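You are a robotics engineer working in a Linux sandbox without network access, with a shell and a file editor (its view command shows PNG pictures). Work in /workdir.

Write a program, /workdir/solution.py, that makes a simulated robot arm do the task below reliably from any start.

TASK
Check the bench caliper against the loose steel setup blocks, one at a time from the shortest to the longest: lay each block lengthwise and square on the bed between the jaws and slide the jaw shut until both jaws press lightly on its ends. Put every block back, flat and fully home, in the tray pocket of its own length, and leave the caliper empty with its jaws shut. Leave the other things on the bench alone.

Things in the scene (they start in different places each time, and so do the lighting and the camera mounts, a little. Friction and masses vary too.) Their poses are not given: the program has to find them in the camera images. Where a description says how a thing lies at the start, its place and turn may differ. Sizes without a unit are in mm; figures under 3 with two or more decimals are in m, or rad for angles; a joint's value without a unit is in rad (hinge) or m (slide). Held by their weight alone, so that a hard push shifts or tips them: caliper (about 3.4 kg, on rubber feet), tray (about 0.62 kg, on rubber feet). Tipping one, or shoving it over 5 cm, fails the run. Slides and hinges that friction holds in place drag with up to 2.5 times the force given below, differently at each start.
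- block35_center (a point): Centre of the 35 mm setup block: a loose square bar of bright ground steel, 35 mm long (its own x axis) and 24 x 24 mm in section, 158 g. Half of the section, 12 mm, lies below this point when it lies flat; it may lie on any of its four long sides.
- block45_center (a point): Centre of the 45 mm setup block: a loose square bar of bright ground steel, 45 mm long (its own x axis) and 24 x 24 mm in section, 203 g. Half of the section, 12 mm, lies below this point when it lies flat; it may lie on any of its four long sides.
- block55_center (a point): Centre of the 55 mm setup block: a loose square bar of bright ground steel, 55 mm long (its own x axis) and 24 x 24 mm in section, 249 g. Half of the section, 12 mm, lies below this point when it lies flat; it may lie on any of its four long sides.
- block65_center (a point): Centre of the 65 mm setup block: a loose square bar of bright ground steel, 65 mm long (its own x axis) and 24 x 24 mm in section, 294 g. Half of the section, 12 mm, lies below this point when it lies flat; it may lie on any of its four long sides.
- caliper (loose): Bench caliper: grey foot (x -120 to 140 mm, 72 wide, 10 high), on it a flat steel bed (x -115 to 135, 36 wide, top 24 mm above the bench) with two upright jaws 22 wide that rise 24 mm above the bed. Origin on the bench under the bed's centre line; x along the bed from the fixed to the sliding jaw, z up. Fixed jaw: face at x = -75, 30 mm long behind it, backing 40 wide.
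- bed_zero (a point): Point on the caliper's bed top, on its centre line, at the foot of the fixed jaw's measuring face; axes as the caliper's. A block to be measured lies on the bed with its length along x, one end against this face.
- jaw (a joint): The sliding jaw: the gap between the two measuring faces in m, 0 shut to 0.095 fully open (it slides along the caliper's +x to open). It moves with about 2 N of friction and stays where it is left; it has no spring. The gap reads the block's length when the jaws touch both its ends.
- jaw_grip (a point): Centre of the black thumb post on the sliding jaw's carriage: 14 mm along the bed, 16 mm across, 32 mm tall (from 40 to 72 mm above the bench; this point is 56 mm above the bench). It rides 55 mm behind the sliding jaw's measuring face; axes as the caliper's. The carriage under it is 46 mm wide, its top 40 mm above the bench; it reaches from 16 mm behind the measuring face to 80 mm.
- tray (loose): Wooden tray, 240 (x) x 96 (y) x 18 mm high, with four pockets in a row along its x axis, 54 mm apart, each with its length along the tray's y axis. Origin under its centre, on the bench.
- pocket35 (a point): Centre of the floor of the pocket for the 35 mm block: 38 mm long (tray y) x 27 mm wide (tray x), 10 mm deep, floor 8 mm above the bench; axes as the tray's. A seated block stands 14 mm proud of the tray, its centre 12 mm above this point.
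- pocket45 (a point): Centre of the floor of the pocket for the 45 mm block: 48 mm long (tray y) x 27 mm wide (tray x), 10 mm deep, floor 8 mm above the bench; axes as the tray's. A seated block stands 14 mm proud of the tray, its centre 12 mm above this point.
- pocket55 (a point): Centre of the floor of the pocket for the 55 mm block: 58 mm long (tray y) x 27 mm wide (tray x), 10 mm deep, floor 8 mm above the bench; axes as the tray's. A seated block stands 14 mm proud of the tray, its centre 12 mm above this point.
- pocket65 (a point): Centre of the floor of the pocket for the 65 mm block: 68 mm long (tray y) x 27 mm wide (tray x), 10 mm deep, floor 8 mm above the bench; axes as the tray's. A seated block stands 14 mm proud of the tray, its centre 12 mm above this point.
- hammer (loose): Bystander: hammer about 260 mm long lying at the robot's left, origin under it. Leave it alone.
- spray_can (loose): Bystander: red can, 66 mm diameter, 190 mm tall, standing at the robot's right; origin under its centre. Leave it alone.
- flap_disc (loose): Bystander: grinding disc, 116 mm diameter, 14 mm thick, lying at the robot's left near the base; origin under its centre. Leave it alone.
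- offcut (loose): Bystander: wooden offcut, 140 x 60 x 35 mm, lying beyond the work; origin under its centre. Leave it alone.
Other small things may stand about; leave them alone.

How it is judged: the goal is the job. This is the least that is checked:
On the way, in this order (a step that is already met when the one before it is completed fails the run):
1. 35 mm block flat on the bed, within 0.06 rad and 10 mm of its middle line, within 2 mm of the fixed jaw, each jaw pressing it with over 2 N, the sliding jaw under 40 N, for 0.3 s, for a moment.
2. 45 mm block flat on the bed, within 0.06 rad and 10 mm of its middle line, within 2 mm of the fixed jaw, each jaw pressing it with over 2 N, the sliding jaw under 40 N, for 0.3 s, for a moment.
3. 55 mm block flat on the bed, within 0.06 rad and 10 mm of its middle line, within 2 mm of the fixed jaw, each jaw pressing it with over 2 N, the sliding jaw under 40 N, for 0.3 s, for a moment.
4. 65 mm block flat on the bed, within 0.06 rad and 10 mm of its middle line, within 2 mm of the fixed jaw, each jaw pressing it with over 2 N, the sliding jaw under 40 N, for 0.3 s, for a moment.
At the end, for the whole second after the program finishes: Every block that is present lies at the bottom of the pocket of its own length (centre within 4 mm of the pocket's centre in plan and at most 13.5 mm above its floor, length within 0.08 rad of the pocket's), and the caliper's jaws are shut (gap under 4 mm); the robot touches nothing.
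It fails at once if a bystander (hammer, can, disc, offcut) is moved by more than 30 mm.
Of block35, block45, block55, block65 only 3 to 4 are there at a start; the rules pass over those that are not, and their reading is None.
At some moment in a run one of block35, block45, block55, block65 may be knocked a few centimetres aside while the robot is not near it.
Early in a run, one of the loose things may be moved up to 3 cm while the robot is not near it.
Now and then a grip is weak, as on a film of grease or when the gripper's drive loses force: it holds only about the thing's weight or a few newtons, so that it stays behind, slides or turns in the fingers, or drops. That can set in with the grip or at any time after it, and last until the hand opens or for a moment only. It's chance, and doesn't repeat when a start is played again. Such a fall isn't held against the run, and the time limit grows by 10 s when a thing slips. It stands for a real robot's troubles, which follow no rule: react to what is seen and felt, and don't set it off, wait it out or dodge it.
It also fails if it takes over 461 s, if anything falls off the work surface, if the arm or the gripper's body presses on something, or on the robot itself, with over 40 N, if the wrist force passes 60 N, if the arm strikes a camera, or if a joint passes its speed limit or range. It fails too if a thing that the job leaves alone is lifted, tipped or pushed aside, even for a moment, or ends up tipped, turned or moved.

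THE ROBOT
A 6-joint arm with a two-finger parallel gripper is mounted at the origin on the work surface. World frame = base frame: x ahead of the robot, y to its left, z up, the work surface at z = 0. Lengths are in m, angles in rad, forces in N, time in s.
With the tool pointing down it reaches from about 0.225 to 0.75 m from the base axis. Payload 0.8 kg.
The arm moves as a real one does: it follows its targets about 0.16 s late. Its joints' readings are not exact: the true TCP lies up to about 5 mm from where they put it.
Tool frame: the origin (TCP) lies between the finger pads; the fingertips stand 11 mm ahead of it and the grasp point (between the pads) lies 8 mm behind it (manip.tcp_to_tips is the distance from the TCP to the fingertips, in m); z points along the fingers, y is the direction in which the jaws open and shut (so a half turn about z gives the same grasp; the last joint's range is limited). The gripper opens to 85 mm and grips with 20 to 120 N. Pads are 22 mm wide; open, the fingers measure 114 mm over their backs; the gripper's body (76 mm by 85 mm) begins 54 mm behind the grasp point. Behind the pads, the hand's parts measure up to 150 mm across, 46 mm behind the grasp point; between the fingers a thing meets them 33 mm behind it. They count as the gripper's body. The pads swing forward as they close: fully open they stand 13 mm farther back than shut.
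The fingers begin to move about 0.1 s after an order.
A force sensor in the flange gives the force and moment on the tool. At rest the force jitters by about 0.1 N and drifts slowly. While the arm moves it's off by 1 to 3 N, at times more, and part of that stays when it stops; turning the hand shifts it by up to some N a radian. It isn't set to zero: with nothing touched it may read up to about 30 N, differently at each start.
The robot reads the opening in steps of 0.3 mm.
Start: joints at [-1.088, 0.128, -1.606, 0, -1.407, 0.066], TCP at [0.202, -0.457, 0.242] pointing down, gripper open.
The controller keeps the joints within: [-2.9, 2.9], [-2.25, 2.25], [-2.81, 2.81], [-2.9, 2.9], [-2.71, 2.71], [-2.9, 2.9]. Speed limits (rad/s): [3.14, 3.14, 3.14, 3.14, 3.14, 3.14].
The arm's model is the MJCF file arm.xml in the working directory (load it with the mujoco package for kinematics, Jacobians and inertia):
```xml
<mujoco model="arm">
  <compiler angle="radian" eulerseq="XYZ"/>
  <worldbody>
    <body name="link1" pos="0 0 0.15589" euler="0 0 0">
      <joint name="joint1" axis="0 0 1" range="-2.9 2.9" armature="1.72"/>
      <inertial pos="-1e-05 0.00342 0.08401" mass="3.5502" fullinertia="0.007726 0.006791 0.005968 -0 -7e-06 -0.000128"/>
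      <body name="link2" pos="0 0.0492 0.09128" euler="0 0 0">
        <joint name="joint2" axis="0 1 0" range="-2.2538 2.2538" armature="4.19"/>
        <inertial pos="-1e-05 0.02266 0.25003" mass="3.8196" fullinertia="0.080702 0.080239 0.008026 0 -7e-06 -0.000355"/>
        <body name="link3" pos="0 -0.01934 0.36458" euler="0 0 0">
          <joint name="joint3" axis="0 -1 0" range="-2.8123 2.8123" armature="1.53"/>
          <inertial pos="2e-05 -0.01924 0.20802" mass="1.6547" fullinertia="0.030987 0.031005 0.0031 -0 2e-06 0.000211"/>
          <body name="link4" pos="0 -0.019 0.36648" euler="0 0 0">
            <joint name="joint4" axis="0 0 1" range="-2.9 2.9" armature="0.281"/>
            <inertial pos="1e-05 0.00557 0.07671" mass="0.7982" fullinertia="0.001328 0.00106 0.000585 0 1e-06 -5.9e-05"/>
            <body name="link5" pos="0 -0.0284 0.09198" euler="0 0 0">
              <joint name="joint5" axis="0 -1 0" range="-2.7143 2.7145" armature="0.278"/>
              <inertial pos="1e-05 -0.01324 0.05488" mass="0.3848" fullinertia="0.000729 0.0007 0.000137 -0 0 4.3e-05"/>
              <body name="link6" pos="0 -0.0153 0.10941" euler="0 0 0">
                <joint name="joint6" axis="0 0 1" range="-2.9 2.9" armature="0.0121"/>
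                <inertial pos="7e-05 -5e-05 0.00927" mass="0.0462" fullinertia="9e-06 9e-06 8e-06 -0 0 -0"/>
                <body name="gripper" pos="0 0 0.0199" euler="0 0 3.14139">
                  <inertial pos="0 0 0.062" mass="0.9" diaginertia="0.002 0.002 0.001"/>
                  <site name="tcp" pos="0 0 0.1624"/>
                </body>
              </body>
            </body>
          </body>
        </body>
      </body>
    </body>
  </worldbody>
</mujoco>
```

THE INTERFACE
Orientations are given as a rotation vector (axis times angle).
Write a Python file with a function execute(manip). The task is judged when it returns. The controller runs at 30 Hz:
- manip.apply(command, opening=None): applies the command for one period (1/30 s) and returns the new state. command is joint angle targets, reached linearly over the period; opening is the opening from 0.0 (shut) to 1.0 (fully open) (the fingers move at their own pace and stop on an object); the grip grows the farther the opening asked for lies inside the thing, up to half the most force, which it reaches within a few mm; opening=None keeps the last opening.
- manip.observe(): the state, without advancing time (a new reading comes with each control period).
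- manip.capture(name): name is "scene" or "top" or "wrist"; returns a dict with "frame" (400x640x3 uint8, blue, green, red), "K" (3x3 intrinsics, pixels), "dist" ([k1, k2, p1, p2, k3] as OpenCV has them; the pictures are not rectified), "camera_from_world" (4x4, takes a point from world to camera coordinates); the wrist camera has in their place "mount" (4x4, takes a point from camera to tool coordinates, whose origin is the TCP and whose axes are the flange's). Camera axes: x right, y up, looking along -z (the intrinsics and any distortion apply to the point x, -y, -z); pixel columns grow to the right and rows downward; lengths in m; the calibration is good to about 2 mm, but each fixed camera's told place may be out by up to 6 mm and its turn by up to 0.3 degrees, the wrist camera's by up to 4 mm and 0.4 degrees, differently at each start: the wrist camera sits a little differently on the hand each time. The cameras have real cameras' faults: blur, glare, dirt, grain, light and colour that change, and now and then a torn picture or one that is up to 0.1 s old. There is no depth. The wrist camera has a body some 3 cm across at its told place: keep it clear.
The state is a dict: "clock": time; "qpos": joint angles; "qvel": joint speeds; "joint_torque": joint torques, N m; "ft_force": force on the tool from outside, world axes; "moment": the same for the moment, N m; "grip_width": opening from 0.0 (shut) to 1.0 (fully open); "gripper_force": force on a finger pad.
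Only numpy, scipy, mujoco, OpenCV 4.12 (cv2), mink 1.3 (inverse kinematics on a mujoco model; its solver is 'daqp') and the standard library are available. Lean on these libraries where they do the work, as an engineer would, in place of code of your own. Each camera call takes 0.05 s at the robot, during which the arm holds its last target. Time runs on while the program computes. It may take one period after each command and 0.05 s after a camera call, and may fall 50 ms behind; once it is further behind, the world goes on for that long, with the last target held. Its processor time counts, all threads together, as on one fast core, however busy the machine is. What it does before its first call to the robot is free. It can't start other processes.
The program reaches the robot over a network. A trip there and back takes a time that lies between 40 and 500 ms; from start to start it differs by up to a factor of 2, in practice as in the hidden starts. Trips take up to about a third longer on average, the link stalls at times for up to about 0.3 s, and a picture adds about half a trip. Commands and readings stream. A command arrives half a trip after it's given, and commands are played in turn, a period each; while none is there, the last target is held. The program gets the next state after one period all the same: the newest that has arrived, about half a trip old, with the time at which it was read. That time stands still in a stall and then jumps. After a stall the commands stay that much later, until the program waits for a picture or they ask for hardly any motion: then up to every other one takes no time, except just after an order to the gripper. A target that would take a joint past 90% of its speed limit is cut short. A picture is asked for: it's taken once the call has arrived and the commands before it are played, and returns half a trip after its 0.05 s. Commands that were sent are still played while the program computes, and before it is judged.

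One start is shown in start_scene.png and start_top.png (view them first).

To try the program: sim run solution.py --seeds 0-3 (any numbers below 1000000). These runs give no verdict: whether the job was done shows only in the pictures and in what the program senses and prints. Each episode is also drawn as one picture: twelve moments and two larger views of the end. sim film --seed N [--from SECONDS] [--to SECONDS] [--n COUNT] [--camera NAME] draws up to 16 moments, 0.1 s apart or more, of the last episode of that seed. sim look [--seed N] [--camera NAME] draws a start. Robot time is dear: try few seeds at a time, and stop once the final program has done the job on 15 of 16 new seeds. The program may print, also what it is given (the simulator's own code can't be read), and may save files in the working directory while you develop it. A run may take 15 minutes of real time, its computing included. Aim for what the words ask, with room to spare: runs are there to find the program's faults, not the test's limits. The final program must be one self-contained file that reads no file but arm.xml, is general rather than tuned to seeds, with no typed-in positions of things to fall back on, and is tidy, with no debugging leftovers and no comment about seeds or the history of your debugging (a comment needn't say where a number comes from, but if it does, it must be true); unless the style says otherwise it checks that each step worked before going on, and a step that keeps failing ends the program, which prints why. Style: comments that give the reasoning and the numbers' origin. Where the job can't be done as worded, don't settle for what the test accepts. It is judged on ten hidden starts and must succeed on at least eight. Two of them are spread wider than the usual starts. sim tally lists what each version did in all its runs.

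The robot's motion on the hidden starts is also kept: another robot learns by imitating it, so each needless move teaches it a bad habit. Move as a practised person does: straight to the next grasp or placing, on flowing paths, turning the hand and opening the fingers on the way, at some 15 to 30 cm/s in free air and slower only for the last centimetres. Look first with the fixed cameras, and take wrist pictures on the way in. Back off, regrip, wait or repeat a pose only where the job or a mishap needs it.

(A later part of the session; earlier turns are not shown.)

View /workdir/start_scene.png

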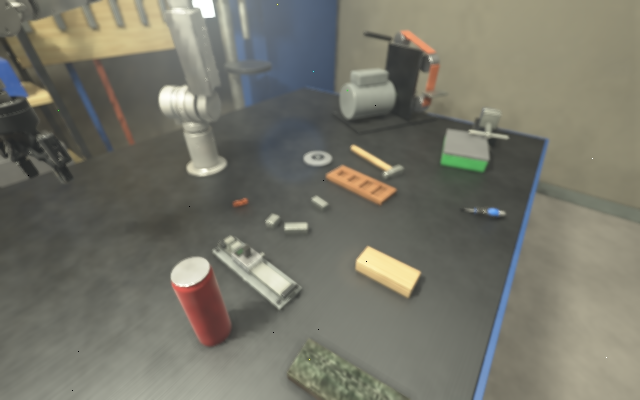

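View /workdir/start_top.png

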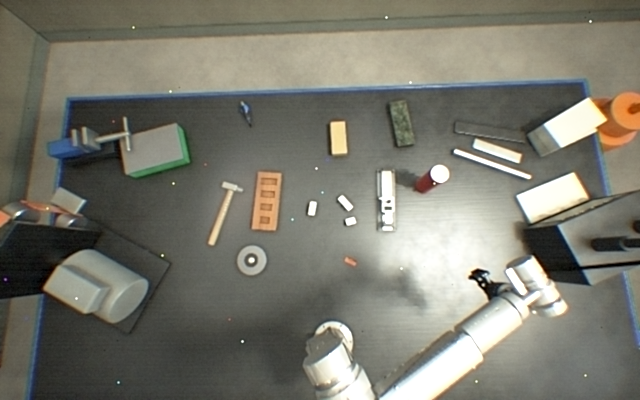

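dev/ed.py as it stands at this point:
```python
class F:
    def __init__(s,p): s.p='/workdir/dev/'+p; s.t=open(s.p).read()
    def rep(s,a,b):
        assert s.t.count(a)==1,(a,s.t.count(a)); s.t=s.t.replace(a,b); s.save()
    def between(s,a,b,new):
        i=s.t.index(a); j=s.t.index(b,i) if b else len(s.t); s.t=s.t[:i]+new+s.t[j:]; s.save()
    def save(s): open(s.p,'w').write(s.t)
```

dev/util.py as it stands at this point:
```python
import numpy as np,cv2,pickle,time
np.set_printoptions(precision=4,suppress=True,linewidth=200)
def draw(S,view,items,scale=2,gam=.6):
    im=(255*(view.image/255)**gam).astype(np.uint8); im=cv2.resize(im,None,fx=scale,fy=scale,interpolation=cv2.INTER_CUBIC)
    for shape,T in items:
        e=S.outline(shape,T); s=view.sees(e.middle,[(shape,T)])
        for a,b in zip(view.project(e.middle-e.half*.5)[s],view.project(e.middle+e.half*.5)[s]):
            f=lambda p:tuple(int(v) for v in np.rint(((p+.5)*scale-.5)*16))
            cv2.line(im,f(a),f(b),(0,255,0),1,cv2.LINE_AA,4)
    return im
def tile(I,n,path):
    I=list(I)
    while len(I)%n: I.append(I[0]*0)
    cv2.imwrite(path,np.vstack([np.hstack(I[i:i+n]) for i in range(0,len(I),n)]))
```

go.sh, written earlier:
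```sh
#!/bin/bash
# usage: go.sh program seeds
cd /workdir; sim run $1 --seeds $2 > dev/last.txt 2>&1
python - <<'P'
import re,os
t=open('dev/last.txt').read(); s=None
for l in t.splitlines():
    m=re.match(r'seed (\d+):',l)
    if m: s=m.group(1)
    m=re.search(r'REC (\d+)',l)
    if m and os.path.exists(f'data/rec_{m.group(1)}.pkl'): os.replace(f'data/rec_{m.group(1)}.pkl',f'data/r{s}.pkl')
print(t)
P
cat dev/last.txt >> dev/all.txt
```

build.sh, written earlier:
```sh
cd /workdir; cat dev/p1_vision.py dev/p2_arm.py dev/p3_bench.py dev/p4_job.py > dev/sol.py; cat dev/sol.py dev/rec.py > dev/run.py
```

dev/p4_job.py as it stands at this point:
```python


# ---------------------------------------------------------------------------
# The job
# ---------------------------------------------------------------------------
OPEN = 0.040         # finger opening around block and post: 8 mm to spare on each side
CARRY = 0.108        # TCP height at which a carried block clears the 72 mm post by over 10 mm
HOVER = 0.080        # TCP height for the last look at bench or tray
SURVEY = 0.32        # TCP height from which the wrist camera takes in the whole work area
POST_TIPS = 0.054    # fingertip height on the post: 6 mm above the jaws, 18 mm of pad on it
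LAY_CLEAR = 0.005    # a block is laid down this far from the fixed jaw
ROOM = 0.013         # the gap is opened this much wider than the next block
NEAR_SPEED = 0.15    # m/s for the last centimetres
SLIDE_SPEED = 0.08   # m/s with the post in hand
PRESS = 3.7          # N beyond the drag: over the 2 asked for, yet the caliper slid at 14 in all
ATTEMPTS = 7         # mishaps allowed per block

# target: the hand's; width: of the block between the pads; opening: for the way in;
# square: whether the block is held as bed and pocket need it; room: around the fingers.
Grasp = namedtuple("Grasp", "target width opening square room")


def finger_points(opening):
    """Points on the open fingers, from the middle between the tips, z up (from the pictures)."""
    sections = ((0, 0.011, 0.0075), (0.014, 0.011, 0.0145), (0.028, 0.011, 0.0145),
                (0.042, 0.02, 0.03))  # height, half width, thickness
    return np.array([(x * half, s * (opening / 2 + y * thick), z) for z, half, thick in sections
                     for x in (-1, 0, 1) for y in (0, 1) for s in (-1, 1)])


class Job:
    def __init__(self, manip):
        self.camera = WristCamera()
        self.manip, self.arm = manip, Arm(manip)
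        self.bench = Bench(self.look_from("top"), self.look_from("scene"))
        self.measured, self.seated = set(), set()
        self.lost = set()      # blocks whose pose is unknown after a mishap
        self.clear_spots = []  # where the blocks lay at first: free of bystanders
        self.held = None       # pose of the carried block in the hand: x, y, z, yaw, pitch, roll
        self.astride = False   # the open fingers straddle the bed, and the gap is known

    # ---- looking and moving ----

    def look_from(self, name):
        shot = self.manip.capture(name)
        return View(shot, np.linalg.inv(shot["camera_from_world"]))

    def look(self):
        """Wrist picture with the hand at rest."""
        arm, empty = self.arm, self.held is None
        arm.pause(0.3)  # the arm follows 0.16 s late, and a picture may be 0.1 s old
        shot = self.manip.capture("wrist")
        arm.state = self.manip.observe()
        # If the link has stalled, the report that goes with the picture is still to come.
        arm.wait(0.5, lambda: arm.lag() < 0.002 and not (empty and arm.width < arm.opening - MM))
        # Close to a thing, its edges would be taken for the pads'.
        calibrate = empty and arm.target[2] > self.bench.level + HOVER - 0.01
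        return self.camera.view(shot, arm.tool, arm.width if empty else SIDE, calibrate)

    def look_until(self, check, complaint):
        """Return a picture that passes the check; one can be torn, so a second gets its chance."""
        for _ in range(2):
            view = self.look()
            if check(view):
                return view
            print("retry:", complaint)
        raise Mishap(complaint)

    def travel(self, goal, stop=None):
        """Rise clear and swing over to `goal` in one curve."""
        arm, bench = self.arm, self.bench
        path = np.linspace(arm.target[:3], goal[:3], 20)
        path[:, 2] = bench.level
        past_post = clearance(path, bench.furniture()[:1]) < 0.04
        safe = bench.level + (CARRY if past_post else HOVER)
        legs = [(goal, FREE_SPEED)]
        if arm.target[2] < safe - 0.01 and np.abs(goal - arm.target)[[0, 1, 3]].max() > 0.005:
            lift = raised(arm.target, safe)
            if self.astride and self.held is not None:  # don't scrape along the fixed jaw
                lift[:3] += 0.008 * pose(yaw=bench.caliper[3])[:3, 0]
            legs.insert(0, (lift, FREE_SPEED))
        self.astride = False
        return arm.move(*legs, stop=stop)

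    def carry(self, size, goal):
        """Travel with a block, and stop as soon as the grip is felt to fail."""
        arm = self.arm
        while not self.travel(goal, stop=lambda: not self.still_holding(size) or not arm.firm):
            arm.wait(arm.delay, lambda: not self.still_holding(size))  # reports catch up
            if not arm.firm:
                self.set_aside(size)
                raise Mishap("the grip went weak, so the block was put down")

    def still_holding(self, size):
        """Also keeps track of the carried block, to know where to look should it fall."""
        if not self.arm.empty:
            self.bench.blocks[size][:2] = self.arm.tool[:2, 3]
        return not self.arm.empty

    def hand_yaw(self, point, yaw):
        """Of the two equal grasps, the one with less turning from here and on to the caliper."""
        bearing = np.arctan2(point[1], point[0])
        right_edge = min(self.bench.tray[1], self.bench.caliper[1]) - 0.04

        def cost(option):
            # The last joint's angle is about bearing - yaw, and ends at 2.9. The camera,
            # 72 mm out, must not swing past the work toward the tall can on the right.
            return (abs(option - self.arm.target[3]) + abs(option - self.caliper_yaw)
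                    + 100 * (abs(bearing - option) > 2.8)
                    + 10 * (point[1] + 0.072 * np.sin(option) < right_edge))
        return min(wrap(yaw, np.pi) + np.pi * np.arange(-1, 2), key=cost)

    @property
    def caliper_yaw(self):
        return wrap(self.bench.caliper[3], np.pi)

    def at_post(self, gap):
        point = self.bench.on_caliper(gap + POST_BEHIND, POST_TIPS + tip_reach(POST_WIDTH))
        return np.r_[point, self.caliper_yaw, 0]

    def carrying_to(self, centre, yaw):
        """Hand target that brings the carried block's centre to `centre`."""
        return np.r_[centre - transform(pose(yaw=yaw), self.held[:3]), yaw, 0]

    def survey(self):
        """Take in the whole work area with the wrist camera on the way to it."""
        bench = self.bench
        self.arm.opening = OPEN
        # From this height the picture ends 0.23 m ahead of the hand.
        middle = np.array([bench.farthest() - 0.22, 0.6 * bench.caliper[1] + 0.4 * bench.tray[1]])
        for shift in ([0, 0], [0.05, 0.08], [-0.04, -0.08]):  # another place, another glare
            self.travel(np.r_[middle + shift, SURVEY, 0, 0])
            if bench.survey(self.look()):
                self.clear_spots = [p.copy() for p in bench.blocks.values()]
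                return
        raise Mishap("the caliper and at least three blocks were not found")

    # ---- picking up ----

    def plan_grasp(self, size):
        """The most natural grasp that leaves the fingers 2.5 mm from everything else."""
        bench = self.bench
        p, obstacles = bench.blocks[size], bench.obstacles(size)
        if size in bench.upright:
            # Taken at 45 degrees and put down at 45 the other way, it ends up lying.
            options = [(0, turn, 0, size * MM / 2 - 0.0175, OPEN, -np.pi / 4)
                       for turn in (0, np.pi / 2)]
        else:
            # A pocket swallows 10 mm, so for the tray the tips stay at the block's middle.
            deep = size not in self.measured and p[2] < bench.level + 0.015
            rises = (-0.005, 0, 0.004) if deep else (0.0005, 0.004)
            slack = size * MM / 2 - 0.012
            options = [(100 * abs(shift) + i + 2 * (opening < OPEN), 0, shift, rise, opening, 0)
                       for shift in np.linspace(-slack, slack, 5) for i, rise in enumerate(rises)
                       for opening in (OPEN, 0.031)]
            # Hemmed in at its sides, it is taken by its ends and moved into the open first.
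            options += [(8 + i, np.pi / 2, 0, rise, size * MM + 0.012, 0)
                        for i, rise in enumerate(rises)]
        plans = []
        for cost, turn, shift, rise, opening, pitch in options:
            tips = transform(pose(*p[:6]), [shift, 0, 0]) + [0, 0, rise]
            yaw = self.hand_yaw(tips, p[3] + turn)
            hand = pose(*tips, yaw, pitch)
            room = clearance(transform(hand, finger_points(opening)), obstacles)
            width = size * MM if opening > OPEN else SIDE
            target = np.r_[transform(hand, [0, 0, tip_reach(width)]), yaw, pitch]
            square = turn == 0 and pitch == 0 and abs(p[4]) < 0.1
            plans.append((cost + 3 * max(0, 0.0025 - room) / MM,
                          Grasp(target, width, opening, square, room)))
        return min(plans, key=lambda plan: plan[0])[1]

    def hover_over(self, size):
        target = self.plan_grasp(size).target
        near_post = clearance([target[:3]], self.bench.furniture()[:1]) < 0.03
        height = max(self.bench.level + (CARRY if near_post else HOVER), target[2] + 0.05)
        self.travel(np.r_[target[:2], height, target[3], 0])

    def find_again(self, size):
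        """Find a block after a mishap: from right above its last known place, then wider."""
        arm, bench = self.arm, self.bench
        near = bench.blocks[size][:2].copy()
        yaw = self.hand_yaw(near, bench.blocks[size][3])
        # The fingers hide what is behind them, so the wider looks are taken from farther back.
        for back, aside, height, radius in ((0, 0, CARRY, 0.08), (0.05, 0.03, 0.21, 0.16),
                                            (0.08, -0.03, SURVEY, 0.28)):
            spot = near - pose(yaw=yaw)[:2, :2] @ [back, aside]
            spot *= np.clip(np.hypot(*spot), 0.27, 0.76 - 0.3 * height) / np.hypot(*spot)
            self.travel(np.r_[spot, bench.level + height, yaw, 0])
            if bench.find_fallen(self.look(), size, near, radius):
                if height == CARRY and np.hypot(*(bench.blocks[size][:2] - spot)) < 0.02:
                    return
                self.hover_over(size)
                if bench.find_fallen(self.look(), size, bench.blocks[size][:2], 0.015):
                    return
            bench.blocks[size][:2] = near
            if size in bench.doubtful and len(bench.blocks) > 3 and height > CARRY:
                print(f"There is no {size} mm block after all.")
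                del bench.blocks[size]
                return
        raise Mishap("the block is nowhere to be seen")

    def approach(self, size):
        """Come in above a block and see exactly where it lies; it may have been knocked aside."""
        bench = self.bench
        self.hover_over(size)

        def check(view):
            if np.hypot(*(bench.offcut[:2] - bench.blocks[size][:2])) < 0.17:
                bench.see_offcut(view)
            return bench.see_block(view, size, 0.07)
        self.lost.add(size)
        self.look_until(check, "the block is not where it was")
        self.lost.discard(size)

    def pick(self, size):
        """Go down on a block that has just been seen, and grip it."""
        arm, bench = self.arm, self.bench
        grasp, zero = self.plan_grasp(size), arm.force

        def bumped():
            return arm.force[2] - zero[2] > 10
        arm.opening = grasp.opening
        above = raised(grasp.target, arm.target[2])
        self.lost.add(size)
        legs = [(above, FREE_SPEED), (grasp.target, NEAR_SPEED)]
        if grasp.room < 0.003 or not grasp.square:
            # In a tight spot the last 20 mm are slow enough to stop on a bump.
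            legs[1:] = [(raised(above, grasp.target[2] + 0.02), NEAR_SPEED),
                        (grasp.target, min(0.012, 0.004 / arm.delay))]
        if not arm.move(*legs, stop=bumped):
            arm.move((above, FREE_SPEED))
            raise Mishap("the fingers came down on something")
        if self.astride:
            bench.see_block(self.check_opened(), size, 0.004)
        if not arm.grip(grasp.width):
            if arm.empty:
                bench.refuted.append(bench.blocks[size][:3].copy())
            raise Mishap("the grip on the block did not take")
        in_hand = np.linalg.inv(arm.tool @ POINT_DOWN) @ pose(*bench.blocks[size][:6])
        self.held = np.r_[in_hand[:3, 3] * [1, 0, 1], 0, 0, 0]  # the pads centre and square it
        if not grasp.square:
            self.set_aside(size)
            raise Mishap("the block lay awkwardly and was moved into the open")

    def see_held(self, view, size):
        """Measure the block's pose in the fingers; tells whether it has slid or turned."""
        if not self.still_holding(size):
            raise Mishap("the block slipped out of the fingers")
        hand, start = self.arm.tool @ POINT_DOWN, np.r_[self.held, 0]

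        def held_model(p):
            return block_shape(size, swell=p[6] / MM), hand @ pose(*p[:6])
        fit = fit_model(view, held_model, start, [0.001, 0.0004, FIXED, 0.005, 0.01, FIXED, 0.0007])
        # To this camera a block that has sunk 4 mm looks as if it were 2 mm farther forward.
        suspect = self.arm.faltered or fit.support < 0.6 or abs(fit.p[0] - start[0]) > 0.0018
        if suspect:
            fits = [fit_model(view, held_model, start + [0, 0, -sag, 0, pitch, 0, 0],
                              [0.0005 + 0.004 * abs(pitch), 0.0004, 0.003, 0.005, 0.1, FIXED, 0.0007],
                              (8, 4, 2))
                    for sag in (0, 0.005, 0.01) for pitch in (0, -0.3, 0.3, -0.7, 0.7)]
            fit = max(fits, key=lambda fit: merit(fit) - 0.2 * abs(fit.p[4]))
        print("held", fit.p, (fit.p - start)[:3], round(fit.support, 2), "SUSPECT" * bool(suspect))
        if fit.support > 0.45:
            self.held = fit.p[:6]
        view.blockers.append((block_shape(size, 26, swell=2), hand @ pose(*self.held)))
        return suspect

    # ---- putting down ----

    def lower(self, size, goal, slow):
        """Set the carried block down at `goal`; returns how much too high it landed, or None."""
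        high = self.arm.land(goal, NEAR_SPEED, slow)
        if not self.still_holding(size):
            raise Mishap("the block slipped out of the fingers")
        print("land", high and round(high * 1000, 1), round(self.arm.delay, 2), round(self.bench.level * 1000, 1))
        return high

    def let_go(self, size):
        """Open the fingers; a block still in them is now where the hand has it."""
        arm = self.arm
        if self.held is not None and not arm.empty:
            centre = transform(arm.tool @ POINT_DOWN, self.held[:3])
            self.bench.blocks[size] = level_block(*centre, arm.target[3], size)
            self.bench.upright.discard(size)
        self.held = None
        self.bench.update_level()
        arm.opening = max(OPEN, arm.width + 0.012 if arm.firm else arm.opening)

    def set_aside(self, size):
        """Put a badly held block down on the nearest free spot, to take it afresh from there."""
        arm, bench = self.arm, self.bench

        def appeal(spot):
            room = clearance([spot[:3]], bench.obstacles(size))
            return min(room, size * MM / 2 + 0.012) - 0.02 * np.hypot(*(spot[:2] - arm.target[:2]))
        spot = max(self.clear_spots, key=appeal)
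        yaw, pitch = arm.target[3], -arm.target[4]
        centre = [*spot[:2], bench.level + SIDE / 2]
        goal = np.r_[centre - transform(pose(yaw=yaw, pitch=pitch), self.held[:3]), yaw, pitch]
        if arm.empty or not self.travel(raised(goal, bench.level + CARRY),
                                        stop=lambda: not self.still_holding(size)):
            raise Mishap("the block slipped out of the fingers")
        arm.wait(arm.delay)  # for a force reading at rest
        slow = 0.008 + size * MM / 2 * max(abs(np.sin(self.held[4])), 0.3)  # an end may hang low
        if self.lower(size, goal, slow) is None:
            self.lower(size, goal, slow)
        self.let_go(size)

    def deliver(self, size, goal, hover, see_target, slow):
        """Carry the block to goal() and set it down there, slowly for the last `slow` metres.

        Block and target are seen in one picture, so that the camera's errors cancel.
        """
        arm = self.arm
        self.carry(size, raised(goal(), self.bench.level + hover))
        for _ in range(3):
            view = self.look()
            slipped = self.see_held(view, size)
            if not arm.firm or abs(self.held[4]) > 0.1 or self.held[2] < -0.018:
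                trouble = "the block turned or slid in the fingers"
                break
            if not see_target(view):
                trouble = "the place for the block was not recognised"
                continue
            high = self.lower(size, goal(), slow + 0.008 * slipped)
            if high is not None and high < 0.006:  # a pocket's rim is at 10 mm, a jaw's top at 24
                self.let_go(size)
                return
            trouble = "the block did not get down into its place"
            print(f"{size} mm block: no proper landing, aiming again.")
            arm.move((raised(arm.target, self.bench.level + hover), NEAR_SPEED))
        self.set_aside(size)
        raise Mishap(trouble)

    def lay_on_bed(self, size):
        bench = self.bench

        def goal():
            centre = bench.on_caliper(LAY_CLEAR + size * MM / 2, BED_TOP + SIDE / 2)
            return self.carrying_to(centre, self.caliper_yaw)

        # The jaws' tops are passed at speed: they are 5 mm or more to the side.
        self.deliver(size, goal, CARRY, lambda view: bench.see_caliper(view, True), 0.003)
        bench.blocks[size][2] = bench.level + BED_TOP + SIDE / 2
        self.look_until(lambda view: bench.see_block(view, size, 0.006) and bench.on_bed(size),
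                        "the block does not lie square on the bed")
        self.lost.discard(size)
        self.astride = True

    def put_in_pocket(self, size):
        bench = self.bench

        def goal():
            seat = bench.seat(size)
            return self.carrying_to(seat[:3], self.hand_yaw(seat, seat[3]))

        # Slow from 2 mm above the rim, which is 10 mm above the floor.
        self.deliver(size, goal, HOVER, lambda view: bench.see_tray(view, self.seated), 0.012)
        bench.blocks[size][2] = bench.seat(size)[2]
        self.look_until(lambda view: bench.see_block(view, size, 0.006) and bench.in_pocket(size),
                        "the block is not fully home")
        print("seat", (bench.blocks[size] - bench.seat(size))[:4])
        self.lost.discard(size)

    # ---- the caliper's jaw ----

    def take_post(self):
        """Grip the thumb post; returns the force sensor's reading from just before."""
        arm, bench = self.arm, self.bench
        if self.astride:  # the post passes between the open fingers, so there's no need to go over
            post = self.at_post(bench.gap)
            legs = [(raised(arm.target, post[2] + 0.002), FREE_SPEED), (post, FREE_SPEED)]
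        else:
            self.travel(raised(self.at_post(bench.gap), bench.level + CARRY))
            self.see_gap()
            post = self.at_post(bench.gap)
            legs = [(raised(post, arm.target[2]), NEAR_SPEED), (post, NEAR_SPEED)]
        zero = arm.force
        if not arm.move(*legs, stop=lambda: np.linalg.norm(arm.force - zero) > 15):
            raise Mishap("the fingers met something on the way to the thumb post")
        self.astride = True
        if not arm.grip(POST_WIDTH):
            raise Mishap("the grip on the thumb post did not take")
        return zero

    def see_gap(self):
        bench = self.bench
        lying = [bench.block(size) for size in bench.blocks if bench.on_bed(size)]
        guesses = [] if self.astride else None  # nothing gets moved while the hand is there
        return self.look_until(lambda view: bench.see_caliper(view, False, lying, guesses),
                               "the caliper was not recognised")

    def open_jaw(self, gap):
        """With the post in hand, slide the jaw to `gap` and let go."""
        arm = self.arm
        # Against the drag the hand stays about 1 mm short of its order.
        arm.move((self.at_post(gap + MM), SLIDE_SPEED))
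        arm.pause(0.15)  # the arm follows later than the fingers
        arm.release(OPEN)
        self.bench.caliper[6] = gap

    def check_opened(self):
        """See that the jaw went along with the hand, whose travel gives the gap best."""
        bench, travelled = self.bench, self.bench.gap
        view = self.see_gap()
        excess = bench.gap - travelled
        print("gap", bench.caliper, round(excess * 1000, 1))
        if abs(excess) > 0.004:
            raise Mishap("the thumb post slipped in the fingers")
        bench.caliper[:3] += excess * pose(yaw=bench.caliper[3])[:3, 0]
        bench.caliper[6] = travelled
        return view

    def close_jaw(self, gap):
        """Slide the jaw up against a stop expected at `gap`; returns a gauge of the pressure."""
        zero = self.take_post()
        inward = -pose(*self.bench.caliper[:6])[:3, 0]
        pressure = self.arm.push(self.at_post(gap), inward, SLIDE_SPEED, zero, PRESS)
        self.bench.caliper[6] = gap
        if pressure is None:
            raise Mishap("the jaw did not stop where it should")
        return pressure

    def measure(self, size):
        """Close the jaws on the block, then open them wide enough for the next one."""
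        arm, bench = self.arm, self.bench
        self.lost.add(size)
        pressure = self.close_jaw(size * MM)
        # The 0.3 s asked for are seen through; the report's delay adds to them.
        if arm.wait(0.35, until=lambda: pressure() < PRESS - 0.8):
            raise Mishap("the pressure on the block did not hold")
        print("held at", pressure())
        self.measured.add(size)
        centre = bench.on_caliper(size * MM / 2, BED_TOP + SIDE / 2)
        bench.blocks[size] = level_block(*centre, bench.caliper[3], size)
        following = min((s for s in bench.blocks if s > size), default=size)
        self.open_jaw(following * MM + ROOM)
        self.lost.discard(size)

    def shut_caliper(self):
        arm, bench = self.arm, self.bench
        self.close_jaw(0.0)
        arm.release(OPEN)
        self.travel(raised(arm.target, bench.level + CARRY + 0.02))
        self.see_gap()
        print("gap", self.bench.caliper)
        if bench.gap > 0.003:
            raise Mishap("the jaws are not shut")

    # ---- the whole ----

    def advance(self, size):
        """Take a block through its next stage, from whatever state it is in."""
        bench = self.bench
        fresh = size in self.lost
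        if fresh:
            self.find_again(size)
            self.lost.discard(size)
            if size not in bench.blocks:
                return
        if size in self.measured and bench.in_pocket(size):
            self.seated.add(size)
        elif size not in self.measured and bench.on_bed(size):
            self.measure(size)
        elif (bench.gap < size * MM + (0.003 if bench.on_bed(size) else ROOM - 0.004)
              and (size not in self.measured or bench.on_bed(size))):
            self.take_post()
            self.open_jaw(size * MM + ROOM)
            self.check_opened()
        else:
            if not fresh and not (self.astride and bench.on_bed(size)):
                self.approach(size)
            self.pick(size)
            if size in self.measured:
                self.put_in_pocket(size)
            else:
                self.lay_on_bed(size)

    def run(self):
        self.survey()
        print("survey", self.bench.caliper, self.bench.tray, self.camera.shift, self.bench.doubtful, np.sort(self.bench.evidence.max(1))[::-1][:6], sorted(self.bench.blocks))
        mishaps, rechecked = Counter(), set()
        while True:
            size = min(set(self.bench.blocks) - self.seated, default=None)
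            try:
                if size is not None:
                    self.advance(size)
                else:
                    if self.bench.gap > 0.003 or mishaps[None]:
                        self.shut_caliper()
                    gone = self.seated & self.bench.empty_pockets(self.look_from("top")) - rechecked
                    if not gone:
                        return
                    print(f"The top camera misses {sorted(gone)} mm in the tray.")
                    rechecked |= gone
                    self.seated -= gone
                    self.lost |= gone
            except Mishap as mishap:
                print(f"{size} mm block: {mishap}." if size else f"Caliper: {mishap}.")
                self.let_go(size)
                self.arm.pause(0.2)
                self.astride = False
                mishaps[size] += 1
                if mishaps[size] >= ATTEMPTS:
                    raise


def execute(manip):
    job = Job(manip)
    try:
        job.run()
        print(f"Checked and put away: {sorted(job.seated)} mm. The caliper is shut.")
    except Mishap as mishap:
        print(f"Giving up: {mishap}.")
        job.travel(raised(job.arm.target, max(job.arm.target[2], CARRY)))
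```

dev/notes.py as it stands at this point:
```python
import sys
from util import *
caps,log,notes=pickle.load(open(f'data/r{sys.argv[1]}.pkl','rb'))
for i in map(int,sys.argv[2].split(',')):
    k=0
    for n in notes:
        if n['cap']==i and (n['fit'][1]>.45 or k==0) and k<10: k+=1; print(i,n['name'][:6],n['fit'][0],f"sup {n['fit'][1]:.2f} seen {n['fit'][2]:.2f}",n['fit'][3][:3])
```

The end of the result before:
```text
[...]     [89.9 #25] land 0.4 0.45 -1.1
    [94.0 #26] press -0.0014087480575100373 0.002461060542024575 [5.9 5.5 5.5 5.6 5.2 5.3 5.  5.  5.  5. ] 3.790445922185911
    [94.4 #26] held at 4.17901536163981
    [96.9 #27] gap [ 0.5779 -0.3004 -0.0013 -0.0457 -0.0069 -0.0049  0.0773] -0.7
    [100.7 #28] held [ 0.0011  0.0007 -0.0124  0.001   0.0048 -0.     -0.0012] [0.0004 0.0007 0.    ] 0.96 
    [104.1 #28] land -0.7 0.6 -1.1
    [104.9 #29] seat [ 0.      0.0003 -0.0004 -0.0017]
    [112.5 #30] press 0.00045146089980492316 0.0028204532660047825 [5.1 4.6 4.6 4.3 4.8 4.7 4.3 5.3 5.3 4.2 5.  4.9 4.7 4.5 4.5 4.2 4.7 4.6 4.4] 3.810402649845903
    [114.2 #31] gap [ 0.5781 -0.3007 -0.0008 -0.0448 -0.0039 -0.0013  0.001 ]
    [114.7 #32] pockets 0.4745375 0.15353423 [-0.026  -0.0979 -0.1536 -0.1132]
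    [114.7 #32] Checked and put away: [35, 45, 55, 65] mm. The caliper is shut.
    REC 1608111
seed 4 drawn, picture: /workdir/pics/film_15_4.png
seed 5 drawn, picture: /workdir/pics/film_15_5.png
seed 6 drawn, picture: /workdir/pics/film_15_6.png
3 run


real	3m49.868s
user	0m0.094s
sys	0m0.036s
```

```bash
cd /workdir/dev; python - <<'E'
from ed import F
f=F('p4_job.py')
f.rep('''        pressure = self.arm.push(self.at_post(gap), inward, SLIDE_SPEED, zero, PRESS)
        self.bench.caliper[6] = gap
        if pressure is None:
            raise Mishap("the jaw did not stop where it should")
''','''        goal = self.at_post(gap)
        pressure = self.arm.push(goal, inward, SLIDE_SPEED, zero, PRESS)
        self.bench.caliper[6] = gap
        if pressure is None:
            raise Mishap("the jaw did not stop where it should")
        # Here the gap is known exactly, so the next one is counted from here.
        self.bench.caliper[:3] += (self.arm.tool[:3, 3] - goal[:3]) @ inward * inward
''')
f.rep("# Against the drag the hand stays about 1 mm short of its order.\n        arm.move((self.at_post(gap + MM)","# Against the drag the jaw stays about 1.5 mm short of the hand's order.\n        arm.move((self.at_post(gap + 1.5 * MM)")
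E
cat > inject.py <<'E'


# dev only: drop blocks on purpose at chosen points of a carry
_carry=Job.carry; _rng=np.random.default_rng(); _n=Counter()
def carry(self,size,goal):
    key=(size,size in self.measured); _n[key]+=1
    if _n[key]>1 or _rng.random()>DROP_P: return _carry(self,size,goal)
    arm=self.arm; real=arm.manip; p0=arm.target.copy(); D=np.hypot(*(goal-p0)[:2])
    d=_rng.choice([_rng.uniform(0,.03),D-_rng.uniform(.01,.1),D-_rng.uniform(0.001,.02),_rng.uniform(0,D)]) if key[1] else D-_rng.uniform(0.001,.07)
    print('INJECT',key,round(d,3),round(D,3)); st={'k':0}
    class P:
        def apply(s,q,op):
            if np.hypot(*(arm.target-p0)[:2])>=d and st['k']<5: st['k']+=1; op=.03/.085
            if st['k']>=5: arm.manip=real
            return real.apply(q,op)
    arm.manip=P(); return _carry(self,size,goal)
Job.carry=carry
DROP_P=.8
E
cat >> build.sh <<'E'
cat dev/sol.py dev/inject.py dev/rec.py > dev/drop.py
E
cat > speed.py <<'E'
import sys,mujoco
from util import *
m=mujoco.MjModel.from_xml_path('arm.xml'); d=mujoco.MjData(m)
caps,log,notes=pickle.load(open(f'data/r{sys.argv[1]}.pkl','rb')); t0,t1=float(sys.argv[2]),float(sys.argv[3])
im=np.full((700,1900,3),255,np.uint8); R=[]
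for q,op,s in log:
    d.qpos[:]=s['qpos']; mujoco.mj_kinematics(m,d); mujoco.mj_comPos(m,d); J=np.zeros((3,6)); mujoco.mj_jacSite(m,d,J,None,0)
    R.append((s['clock'],np.linalg.norm(J@s['qvel']),d.site_xpos[0,2],s['grip_width']*.085))
R=np.array(R); X=(R[:,0]-t0)/(t1-t0)*1900
for k,c in((1,(0,0,255)),(2,(255,0,0)),(3,(0,150,0))): cv2.polylines(im,[np.int32(np.c_[X,690-R[:,k]*2000])],False,c)
for v in(.1,.2,.3): cv2.line(im,(0,int(690-v*2000)),(1900,int(690-v*2000)),(200,200,200))
for t in range(int(t0),int(t1),2): cv2.putText(im,str(t),(int((t-t0)/(t1-t0)*1900),15),0,.5,0)
cv2.imwrite('m.png',im)
E
cd ..; sh dev/build.sh; python dev/speed.py 6 0 42; time dev/go.sh dev/drop.py 7-8 | grep -v -E "\] (held at|seat|pockets)" | cut -c1-170
```

View /workdir/m.png

```text
seed 7: ran (164.7 s, 4.24 s of it while the program computed)
  peaks (forces smoothed over 0.04 s; joint_speed as a share of its limit): {'wrist_N': 25.17, 'joint_speed': 0.54}
  printed:
    [4.9 #2] survey [ 0.4754  0.2696  0.     -0.0976  0.0034  0.0031  0.0477] [ 0.4676 -0.2045  0.      0.1265  0.0115 -0.0112] [0.0004 0.0008 0.0002] set() [1.9218 1.828
    [8.6 #3] INJECT (35, False) 0.235 0.247
    [11.2 #4] 35 mm block: the block slipped out of the fingers.
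    [13.5 #5] fallen 0.9609875058098598 [ 0.4282  0.2815  0.036  -0.0651 -0.     -0.      0.035   0.    ] block_model
    [15.4 #6] fallen 0.9784587625883598 [ 0.4282  0.2834  0.036  -0.0768 -0.     -0.      0.035   0.    ] block_model
    [18.5 #7] held [-0.0003 -0.0004 -0.0125  0.0004  0.0021  0.     -0.0002] [ 0.0001 -0.0004 -0.    ] 0.94 
    [20.2 #7] land 0.1 0.5 0.0
    [24.5 #8] press 0.0013953856023098674 0.004154616615004033 [4.5 4.4 4.7 4.9 4.7] 4.1642876677770255
    [27.6 #9] gap [ 0.4742  0.2729  0.0008 -0.1007 -0.0052  0.0025  0.0569] -1.1
    [28.1 #9] INJECT (35, True) 0.477 0.493
    [32.4 #10] 35 mm block: the block slipped out of the fingers.
    [35.4 #11] fallen 0.9751301331651937 [ 0.3634 -0.2031  0.03   -1.2956  0.     -0.      0.035   0.    ] block_model
    [38.1 #12] fallen 0.9527235781094401 [ 0.3633 -0.2036  0.03   -1.2948  0.      0.      0.035   0.    ] block_model
    [41.0 #13] held [ 0.0003 -0.0002 -0.0124  0.0003  0.0018  0.     -0.0005] [ 0.0001 -0.0002 -0.    ] 0.89 
    [44.3 #13] land -1.0 0.5 1.1
    [51.6 #16] held [ 0.0008 -0.0002 -0.0071  0.0004  0.0032 -0.     -0.0013] [ 0.0009 -0.0002 -0.    ] 0.94 
    [53.4 #16] land 0.2 0.5 1.4
    [57.9 #17] press -0.0004644925238150157 0.002564565754042027 [4.5 4.5 4.8 4.6 4.8 4.6 4.6] 3.8527621579292957
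    [61.2 #18] gap [ 0.4739  0.2728  0.0007 -0.1007 -0.0049  0.0026  0.068 ] -0.0
    [61.8 #18] INJECT (45, True) 0.473 0.486
    [65.1 #19] 45 mm block: the block slipped out of the fingers.
    [68.1 #20] fallen 0.9349534608158113 [ 0.4355 -0.2058  0.0321 -0.947   0.     -0.      0.045   0.    ] block_model
    [71.0 #21] fallen 0.8193535790218708 [ 0.4273 -0.2081  0.0303 -1.0437  0.2265 -0.5488  0.045   0.    ] block_model
    [79.9 #21] land 7.8 0.5 1.2
    [79.9 #21] 45 mm block: the block lay awkwardly and was moved into the open.
    [82.2 #22] fallen 0.9832932699084564 [ 0.4407 -0.0814  0.0132 -1.0987  0.      0.      0.045   0.    ] block_model
    [84.6 #22] 45 mm block: the block slipped out of the fingers.
    [86.7 #23] fallen 0.965857952411115 [ 0.4403 -0.081   0.0132 -1.09    0.      0.      0.045   0.    ] block_model
    [90.5 #24] held [ 0.001  -0.0004 -0.0126  0.0022  0.004   0.     -0.001 ] [ 0.0008 -0.0004 -0.    ] 0.92 
    [92.2 #24] land 9.9 0.5 1.2
    [92.2 #24] 45 mm block: no proper landing, aiming again.
    [93.6 #25] held [ 0.001  -0.0005 -0.0126  0.0042  0.0055  0.     -0.0009] [-0.     -0.0001 -0.    ] 0.92 
    [95.3 #25] land 9.9 0.5 1.2
    [95.3 #25] 45 mm block: no proper landing, aiming again.
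    [96.6 #26] held [ 0.001  -0.0005 -0.0126  0.0059  0.0064 -0.     -0.0009] [-0. -0. -0.] 0.92 
    [98.4 #26] land 9.6 0.5 1.2
    [98.4 #26] 45 mm block: no proper landing, aiming again.
    [103.9 #26] land 0.0 0.5 1.2
    [103.9 #26] 45 mm block: the block did not get down into its place.
    [106.0 #27] fallen 0.9563037285211079 [ 0.444  -0.0798  0.0138 -1.4181  0.      0.      0.045   0.    ] block_model
    [109.7 #28] held [ 0.001  -0.0006 -0.0126  0.0014  0.0049  0.     -0.0008] [ 0.0009 -0.0006 -0.    ] 0.9 
    [111.4 #28] land 9.8 0.5 1.8
    [111.4 #28] 45 mm block: no proper landing, aiming again.
    [112.7 #29] held [ 0.001  -0.0007 -0.0126  0.003   0.0071  0.     -0.0007] [-0.     -0.0001 -0.    ] 0.91 
    [114.6 #29] land 9.7 0.5 1.8
    [114.6 #29] 45 mm block: no proper landing, aiming again.
    [115.9 #30] held [ 0.0009 -0.0007 -0.0126  0.0044  0.0086  0.     -0.0007] [-0. -0. -0.] 0.9 
    [117.7 #30] land 9.8 0.5 1.8
    [117.7 #30] 45 mm block: no proper landing, aiming again.
    [123.2 #30] land 0.1 0.5 1.8
    [123.2 #30] 45 mm block: the block did not get down into its place.
    [125.4 #31] fallen 0.9618764057009356 [ 0.4435 -0.0799  0.014  -1.4182  0.      0.      0.045   0.    ] block_model
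    [129.1 #32] held [ 0.0013 -0.0005 -0.0125  0.0013  0.0028  0.     -0.001 ] [ 0.0012 -0.0005 -0.    ] 0.9 
    [130.8 #32] land 10.0 0.5 2.0
    [130.8 #32] 45 mm block: no proper landing, aiming again.
    [132.2 #33] held [ 0.0013 -0.0006 -0.0125  0.003   0.0045  0.     -0.0009] [-0.     -0.0001 -0.    ] 0.88 
    [133.9 #33] land 10.0 0.5 2.0
    [133.9 #33] 45 mm block: no proper landing, aiming again.
    [135.3 #34] held [ 0.0013 -0.0006 -0.0125  0.0045  0.0054 -0.     -0.001 ] [ 0.0001 -0.     -0.    ] 0.89 
    [137.0 #34] land 10.0 0.5 2.0
    [137.0 #34] 45 mm block: no proper landing, aiming again.
    [142.7 #34] land 0.1 0.5 2.0
    [142.7 #34] 45 mm block: the block did not get down into its place.
    [144.9 #35] fallen 0.974260132650764 [ 0.4438 -0.0802  0.0141 -1.4211  0.      0.      0.045   0.    ] block_model
    [148.7 #36] held [ 0.0011 -0.0006 -0.0124  0.0009  0.0053  0.     -0.001 ] [ 0.001  -0.0006 -0.    ] 0.91 
    [150.4 #36] land 10.1 0.5 2.1
    [150.4 #36] 45 mm block: no proper landing, aiming again.
    [151.8 #37] held [ 0.0011 -0.0007 -0.0124  0.0021  0.0065  0.     -0.0009] [ 0.     -0.0001 -0.    ] 0.9 
    [153.5 #37] land 9.9 0.5 2.1
    [153.5 #37] 45 mm block: no proper landing, aiming again.
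    [154.9 #38] held [ 0.0011 -0.0007 -0.0124  0.003   0.0073  0.     -0.0009] [-0. -0. -0.] 0.91 
    [156.6 #38] land 10.0 0.5 2.1
    [156.6 #38] 45 mm block: no proper landing, aiming again.
    [162.1 #38] land 0.1 0.5 2.1
    [162.1 #38] 45 mm block: the block did not get down into its place.
    [162.3 #38] Giving up: the block did not get down into its place.
    REC 3402792
seed 8: ran (183.13 s, 6.72 s of it while the program computed)
  peaks (forces smoothed over 0.04 s; joint_speed as a share of its limit): {'wrist_N': 29.06, 'joint_speed': 0.54}
  printed:
    [5.0 #2] survey [ 0.6056 -0.2379  0.      0.1178 -0.0057 -0.0096  0.0576] [ 0.5567  0.2009  0.     -0.046  -0.0058  0.0009] [-0.0005  0.001   0.0023] set() [1.937  1.
    [8.8 #3] INJECT (35, False) 0.269 0.271
    [9.8 #3] 35 mm block: the block slipped out of the fingers.
    [12.2 #4] fallen 0.9922202066360005 [ 0.4901  0.012   0.012  -0.5605 -0.      0.      0.035   0.    ] block_model
    [17.0 #5] 35 mm block: the block slipped out of the fingers.
    [19.3 #6] fallen 0.9884665210280051 [ 0.5739 -0.1499  0.012  -0.3315 -0.     -0.      0.035   0.    ] block_model
    [21.0 #7] fallen 0.979044679947504 [ 0.5747 -0.15    0.012  -0.3247 -0.     -0.      0.035   0.    ] block_model
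    [23.5 #7] 35 mm block: the block slipped out of the fingers.
    [25.7 #8] fallen 0.9863445718854758 [ 0.573  -0.1505  0.012  -0.3324 -0.     -0.      0.035   0.    ] block_model
    [29.6 #9] held [-0.0006 -0.0003 -0.0071 -0.001  -0.0014  0.     -0.0015] [-0.0001 -0.0003 -0.    ] 0.93 
    [31.6 #9] land 0.4 0.57 0.0
    [36.4 #10] press 0.00017166722704036228 0.0025226802654998858 [5.1 5.6 4.7 4.2 4.2 4.5 4.9] 3.790124531841104
    [39.6 #11] gap [ 0.6013 -0.2373 -0.0018  0.116  -0.0094 -0.0135  0.0574] -0.6
    [40.4 #11] INJECT (35, True) 0.269 0.454
    [42.7 #11] 35 mm block: the block slipped out of the fingers.
    [45.4 #12] fallen 0.9833175237388316 [ 0.5458  0.0531  0.0103  1.5054 -0.     -0.      0.035   0.    ] block_model
    [48.0 #13] fallen 0.984203321346337 [ 0.5464  0.0532  0.0103 -1.6281  0.      0.      0.035   0.    ] block_model
    [51.6 #14] held [ 0.     -0.0001 -0.0126 -0.0002 -0.0006 -0.     -0.0012] [ 0.     -0.0001 -0.    ] 0.93 
    [54.6 #14] land 0.5 0.54 -1.7
    [59.7 #16] INJECT (45, False) 0.177 0.206
    [62.4 #17] 45 mm block: the block slipped out of the fingers.
    [64.7 #18] fallen 0.984249469212915 [ 0.5545 -0.1519  0.0109  0.9933  0.     -0.      0.045   0.    ] block_model
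    [66.9 #19] fallen 0.983855817470583 [ 0.5552 -0.1522  0.0109  0.9959  0.     -0.      0.045   0.    ] block_model
    [70.8 #20] held [-0.0002 -0.0002 -0.0071 -0.0022 -0.0011 -0.     -0.0013] [ 0.0001 -0.0002 -0.    ] 0.96 
    [72.7 #20] land 0.4 0.67 -1.1
    [76.6 #21] press -0.0006065493328185051 0.0020499999999999473 [5.4 5.1 4.5 4.6 4.8 4.9] 3.9081314202745903
    [80.0 #22] gap [ 0.6011 -0.2373 -0.0021  0.1162 -0.0096 -0.0158  0.0783] 0.3
    [80.6 #22] INJECT (45, True) 0.436 0.45
    [84.0 #23] 45 mm block: the block slipped out of the fingers.
    [88.8 #25] fallen 0.5372032684490877 [ 0.4849  0.1894  0.0438  1.4493 -0.2332 -0.2728  0.045   0.    ] block_model
    [93.9 #27] fallen 0.9137847599169873 [ 0.5237  0.2032  0.0299 -1.5729  0.      0.      0.045   0.    ] block_model
    [96.3 #28] fallen 0.8259621534122151 [ 0.5276  0.2081  0.023  -1.582   0.0167  0.4617  0.045   0.    ] block_model
    [100.2 #29] held [-0.0007 -0.0005 -0.0123  0.0001  0.0054  0.     -0.0003] [-0.0005 -0.0005  0.0002] 0.52 SUSPECT
    [103.8 #29] land 6.2 0.57 -1.5
    [103.8 #29] 45 mm block: no proper landing, aiming again.
    [105.3 #30] held [-0.0008 -0.0005 -0.0121 -0.0003  0.0054  0.     -0.0001] [-0.     -0.      0.0002] 0.56 SUSPECT
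    [109.0 #30] land 6.5 0.57 -1.5
    [109.0 #30] 45 mm block: no proper landing, aiming again.
    [110.5 #31] held [-0.0009 -0.0007 -0.0123 -0.0005  0.0019  0.     -0.0001] [-0.0001 -0.0001 -0.0002] 0.54 SUSPECT
    [114.3 #31] land 6.1 0.57 -1.5
    [114.3 #31] 45 mm block: no proper landing, aiming again.
    [120.2 #31] land 4.9 0.57 -1.5
    [120.2 #31] 45 mm block: the block did not get down into its place.
    [122.3 #32] fallen 0.9864937767304794 [ 0.4848  0.0125  0.011  -1.6272  0.      0.      0.045   0.    ] block_model
    [126.5 #33] held [ 0.0007 -0.0001 -0.0126 -0.0015 -0.0026 -0.     -0.0012] [ 0.0007 -0.0001 -0.    ] 0.93 
    [129.5 #33] land 0.2 0.57 -1.0
    [133.5 #35] retry: the block is not where it was
    [134.4 #36] retry: the block is not where it was
    [134.4 #36] 65 mm block: the block is not where it was.
    [138.4 #38] fallen 0.9936466864866645 [ 0.6907 -0.0395  0.0111 -0.6636 -0.      0.      0.065   0.    ] block_model
    [140.6 #39] fallen 0.9816438121214522 [ 0.6905 -0.0386  0.0111 -0.6663  0.     -0.      0.065   0.    ] block_model
    [142.1 #39] INJECT (65, False) 0.224 0.239
    [144.7 #40] 65 mm block: the block slipped out of the fingers.
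    [147.2 #41] fallen 0.9365250412777311 [ 0.5672 -0.2272  0.0339  0.077  -0.     -0.      0.065   0.    ] block_model
    [149.3 #42] fallen 0.9684878217949139 [ 0.567  -0.2289  0.0339  0.0743 -0.     -0.      0.065   0.    ] block_model
    [152.6 #43] held [ 0.     -0.0008 -0.0126 -0.0033 -0.0021  0.      0.0006] [ 0.0004 -0.0008 -0.    ] 0.87 
    [155.1 #43] land -1.1 0.56 -0.9
    [159.8 #44] press 0.00016147749944883644 0.002438892463334152 [4.3 5.2 4.4 4.8 4.9 4.6] 3.835173326809284
    [162.8 #45] gap [ 0.6012 -0.2374 -0.0018  0.1158 -0.0106 -0.0136  0.0778] -0.2
    [166.7 #46] held [-0.0001  0.0002 -0.0123 -0.0012 -0.0033 -0.     -0.0011] [-0.0001  0.0002 -0.    ] 0.92 
    [170.2 #46] land -0.5 0.64 -1.0
    [179.0 #48] press 3.825945874219087e-05 0.0028310103452926687 [3.9 4.9 5.4 5.5 4.8 4.4 4.8 4.5 4.6 3.7 3.9 4.1 4.7 5.4 5.4 4.2 3.6 3.9 3.6 3.9] 4.134375258203752
    [180.9 #49] gap [ 0.6016 -0.2381 -0.0016  0.1162 -0.0082 -0.0098  0.0008]
    [181.5 #50] Checked and put away: [35, 45, 65] mm. The caliper is shut.
    REC 441571
seed 7 drawn, picture: /workdir/pics/film_17_7.png
seed 8 drawn, picture: /workdir/pics/film_17_8.png
2 run


real	9m17.340s
user	0m0.108s
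sys	0m0.063s
```

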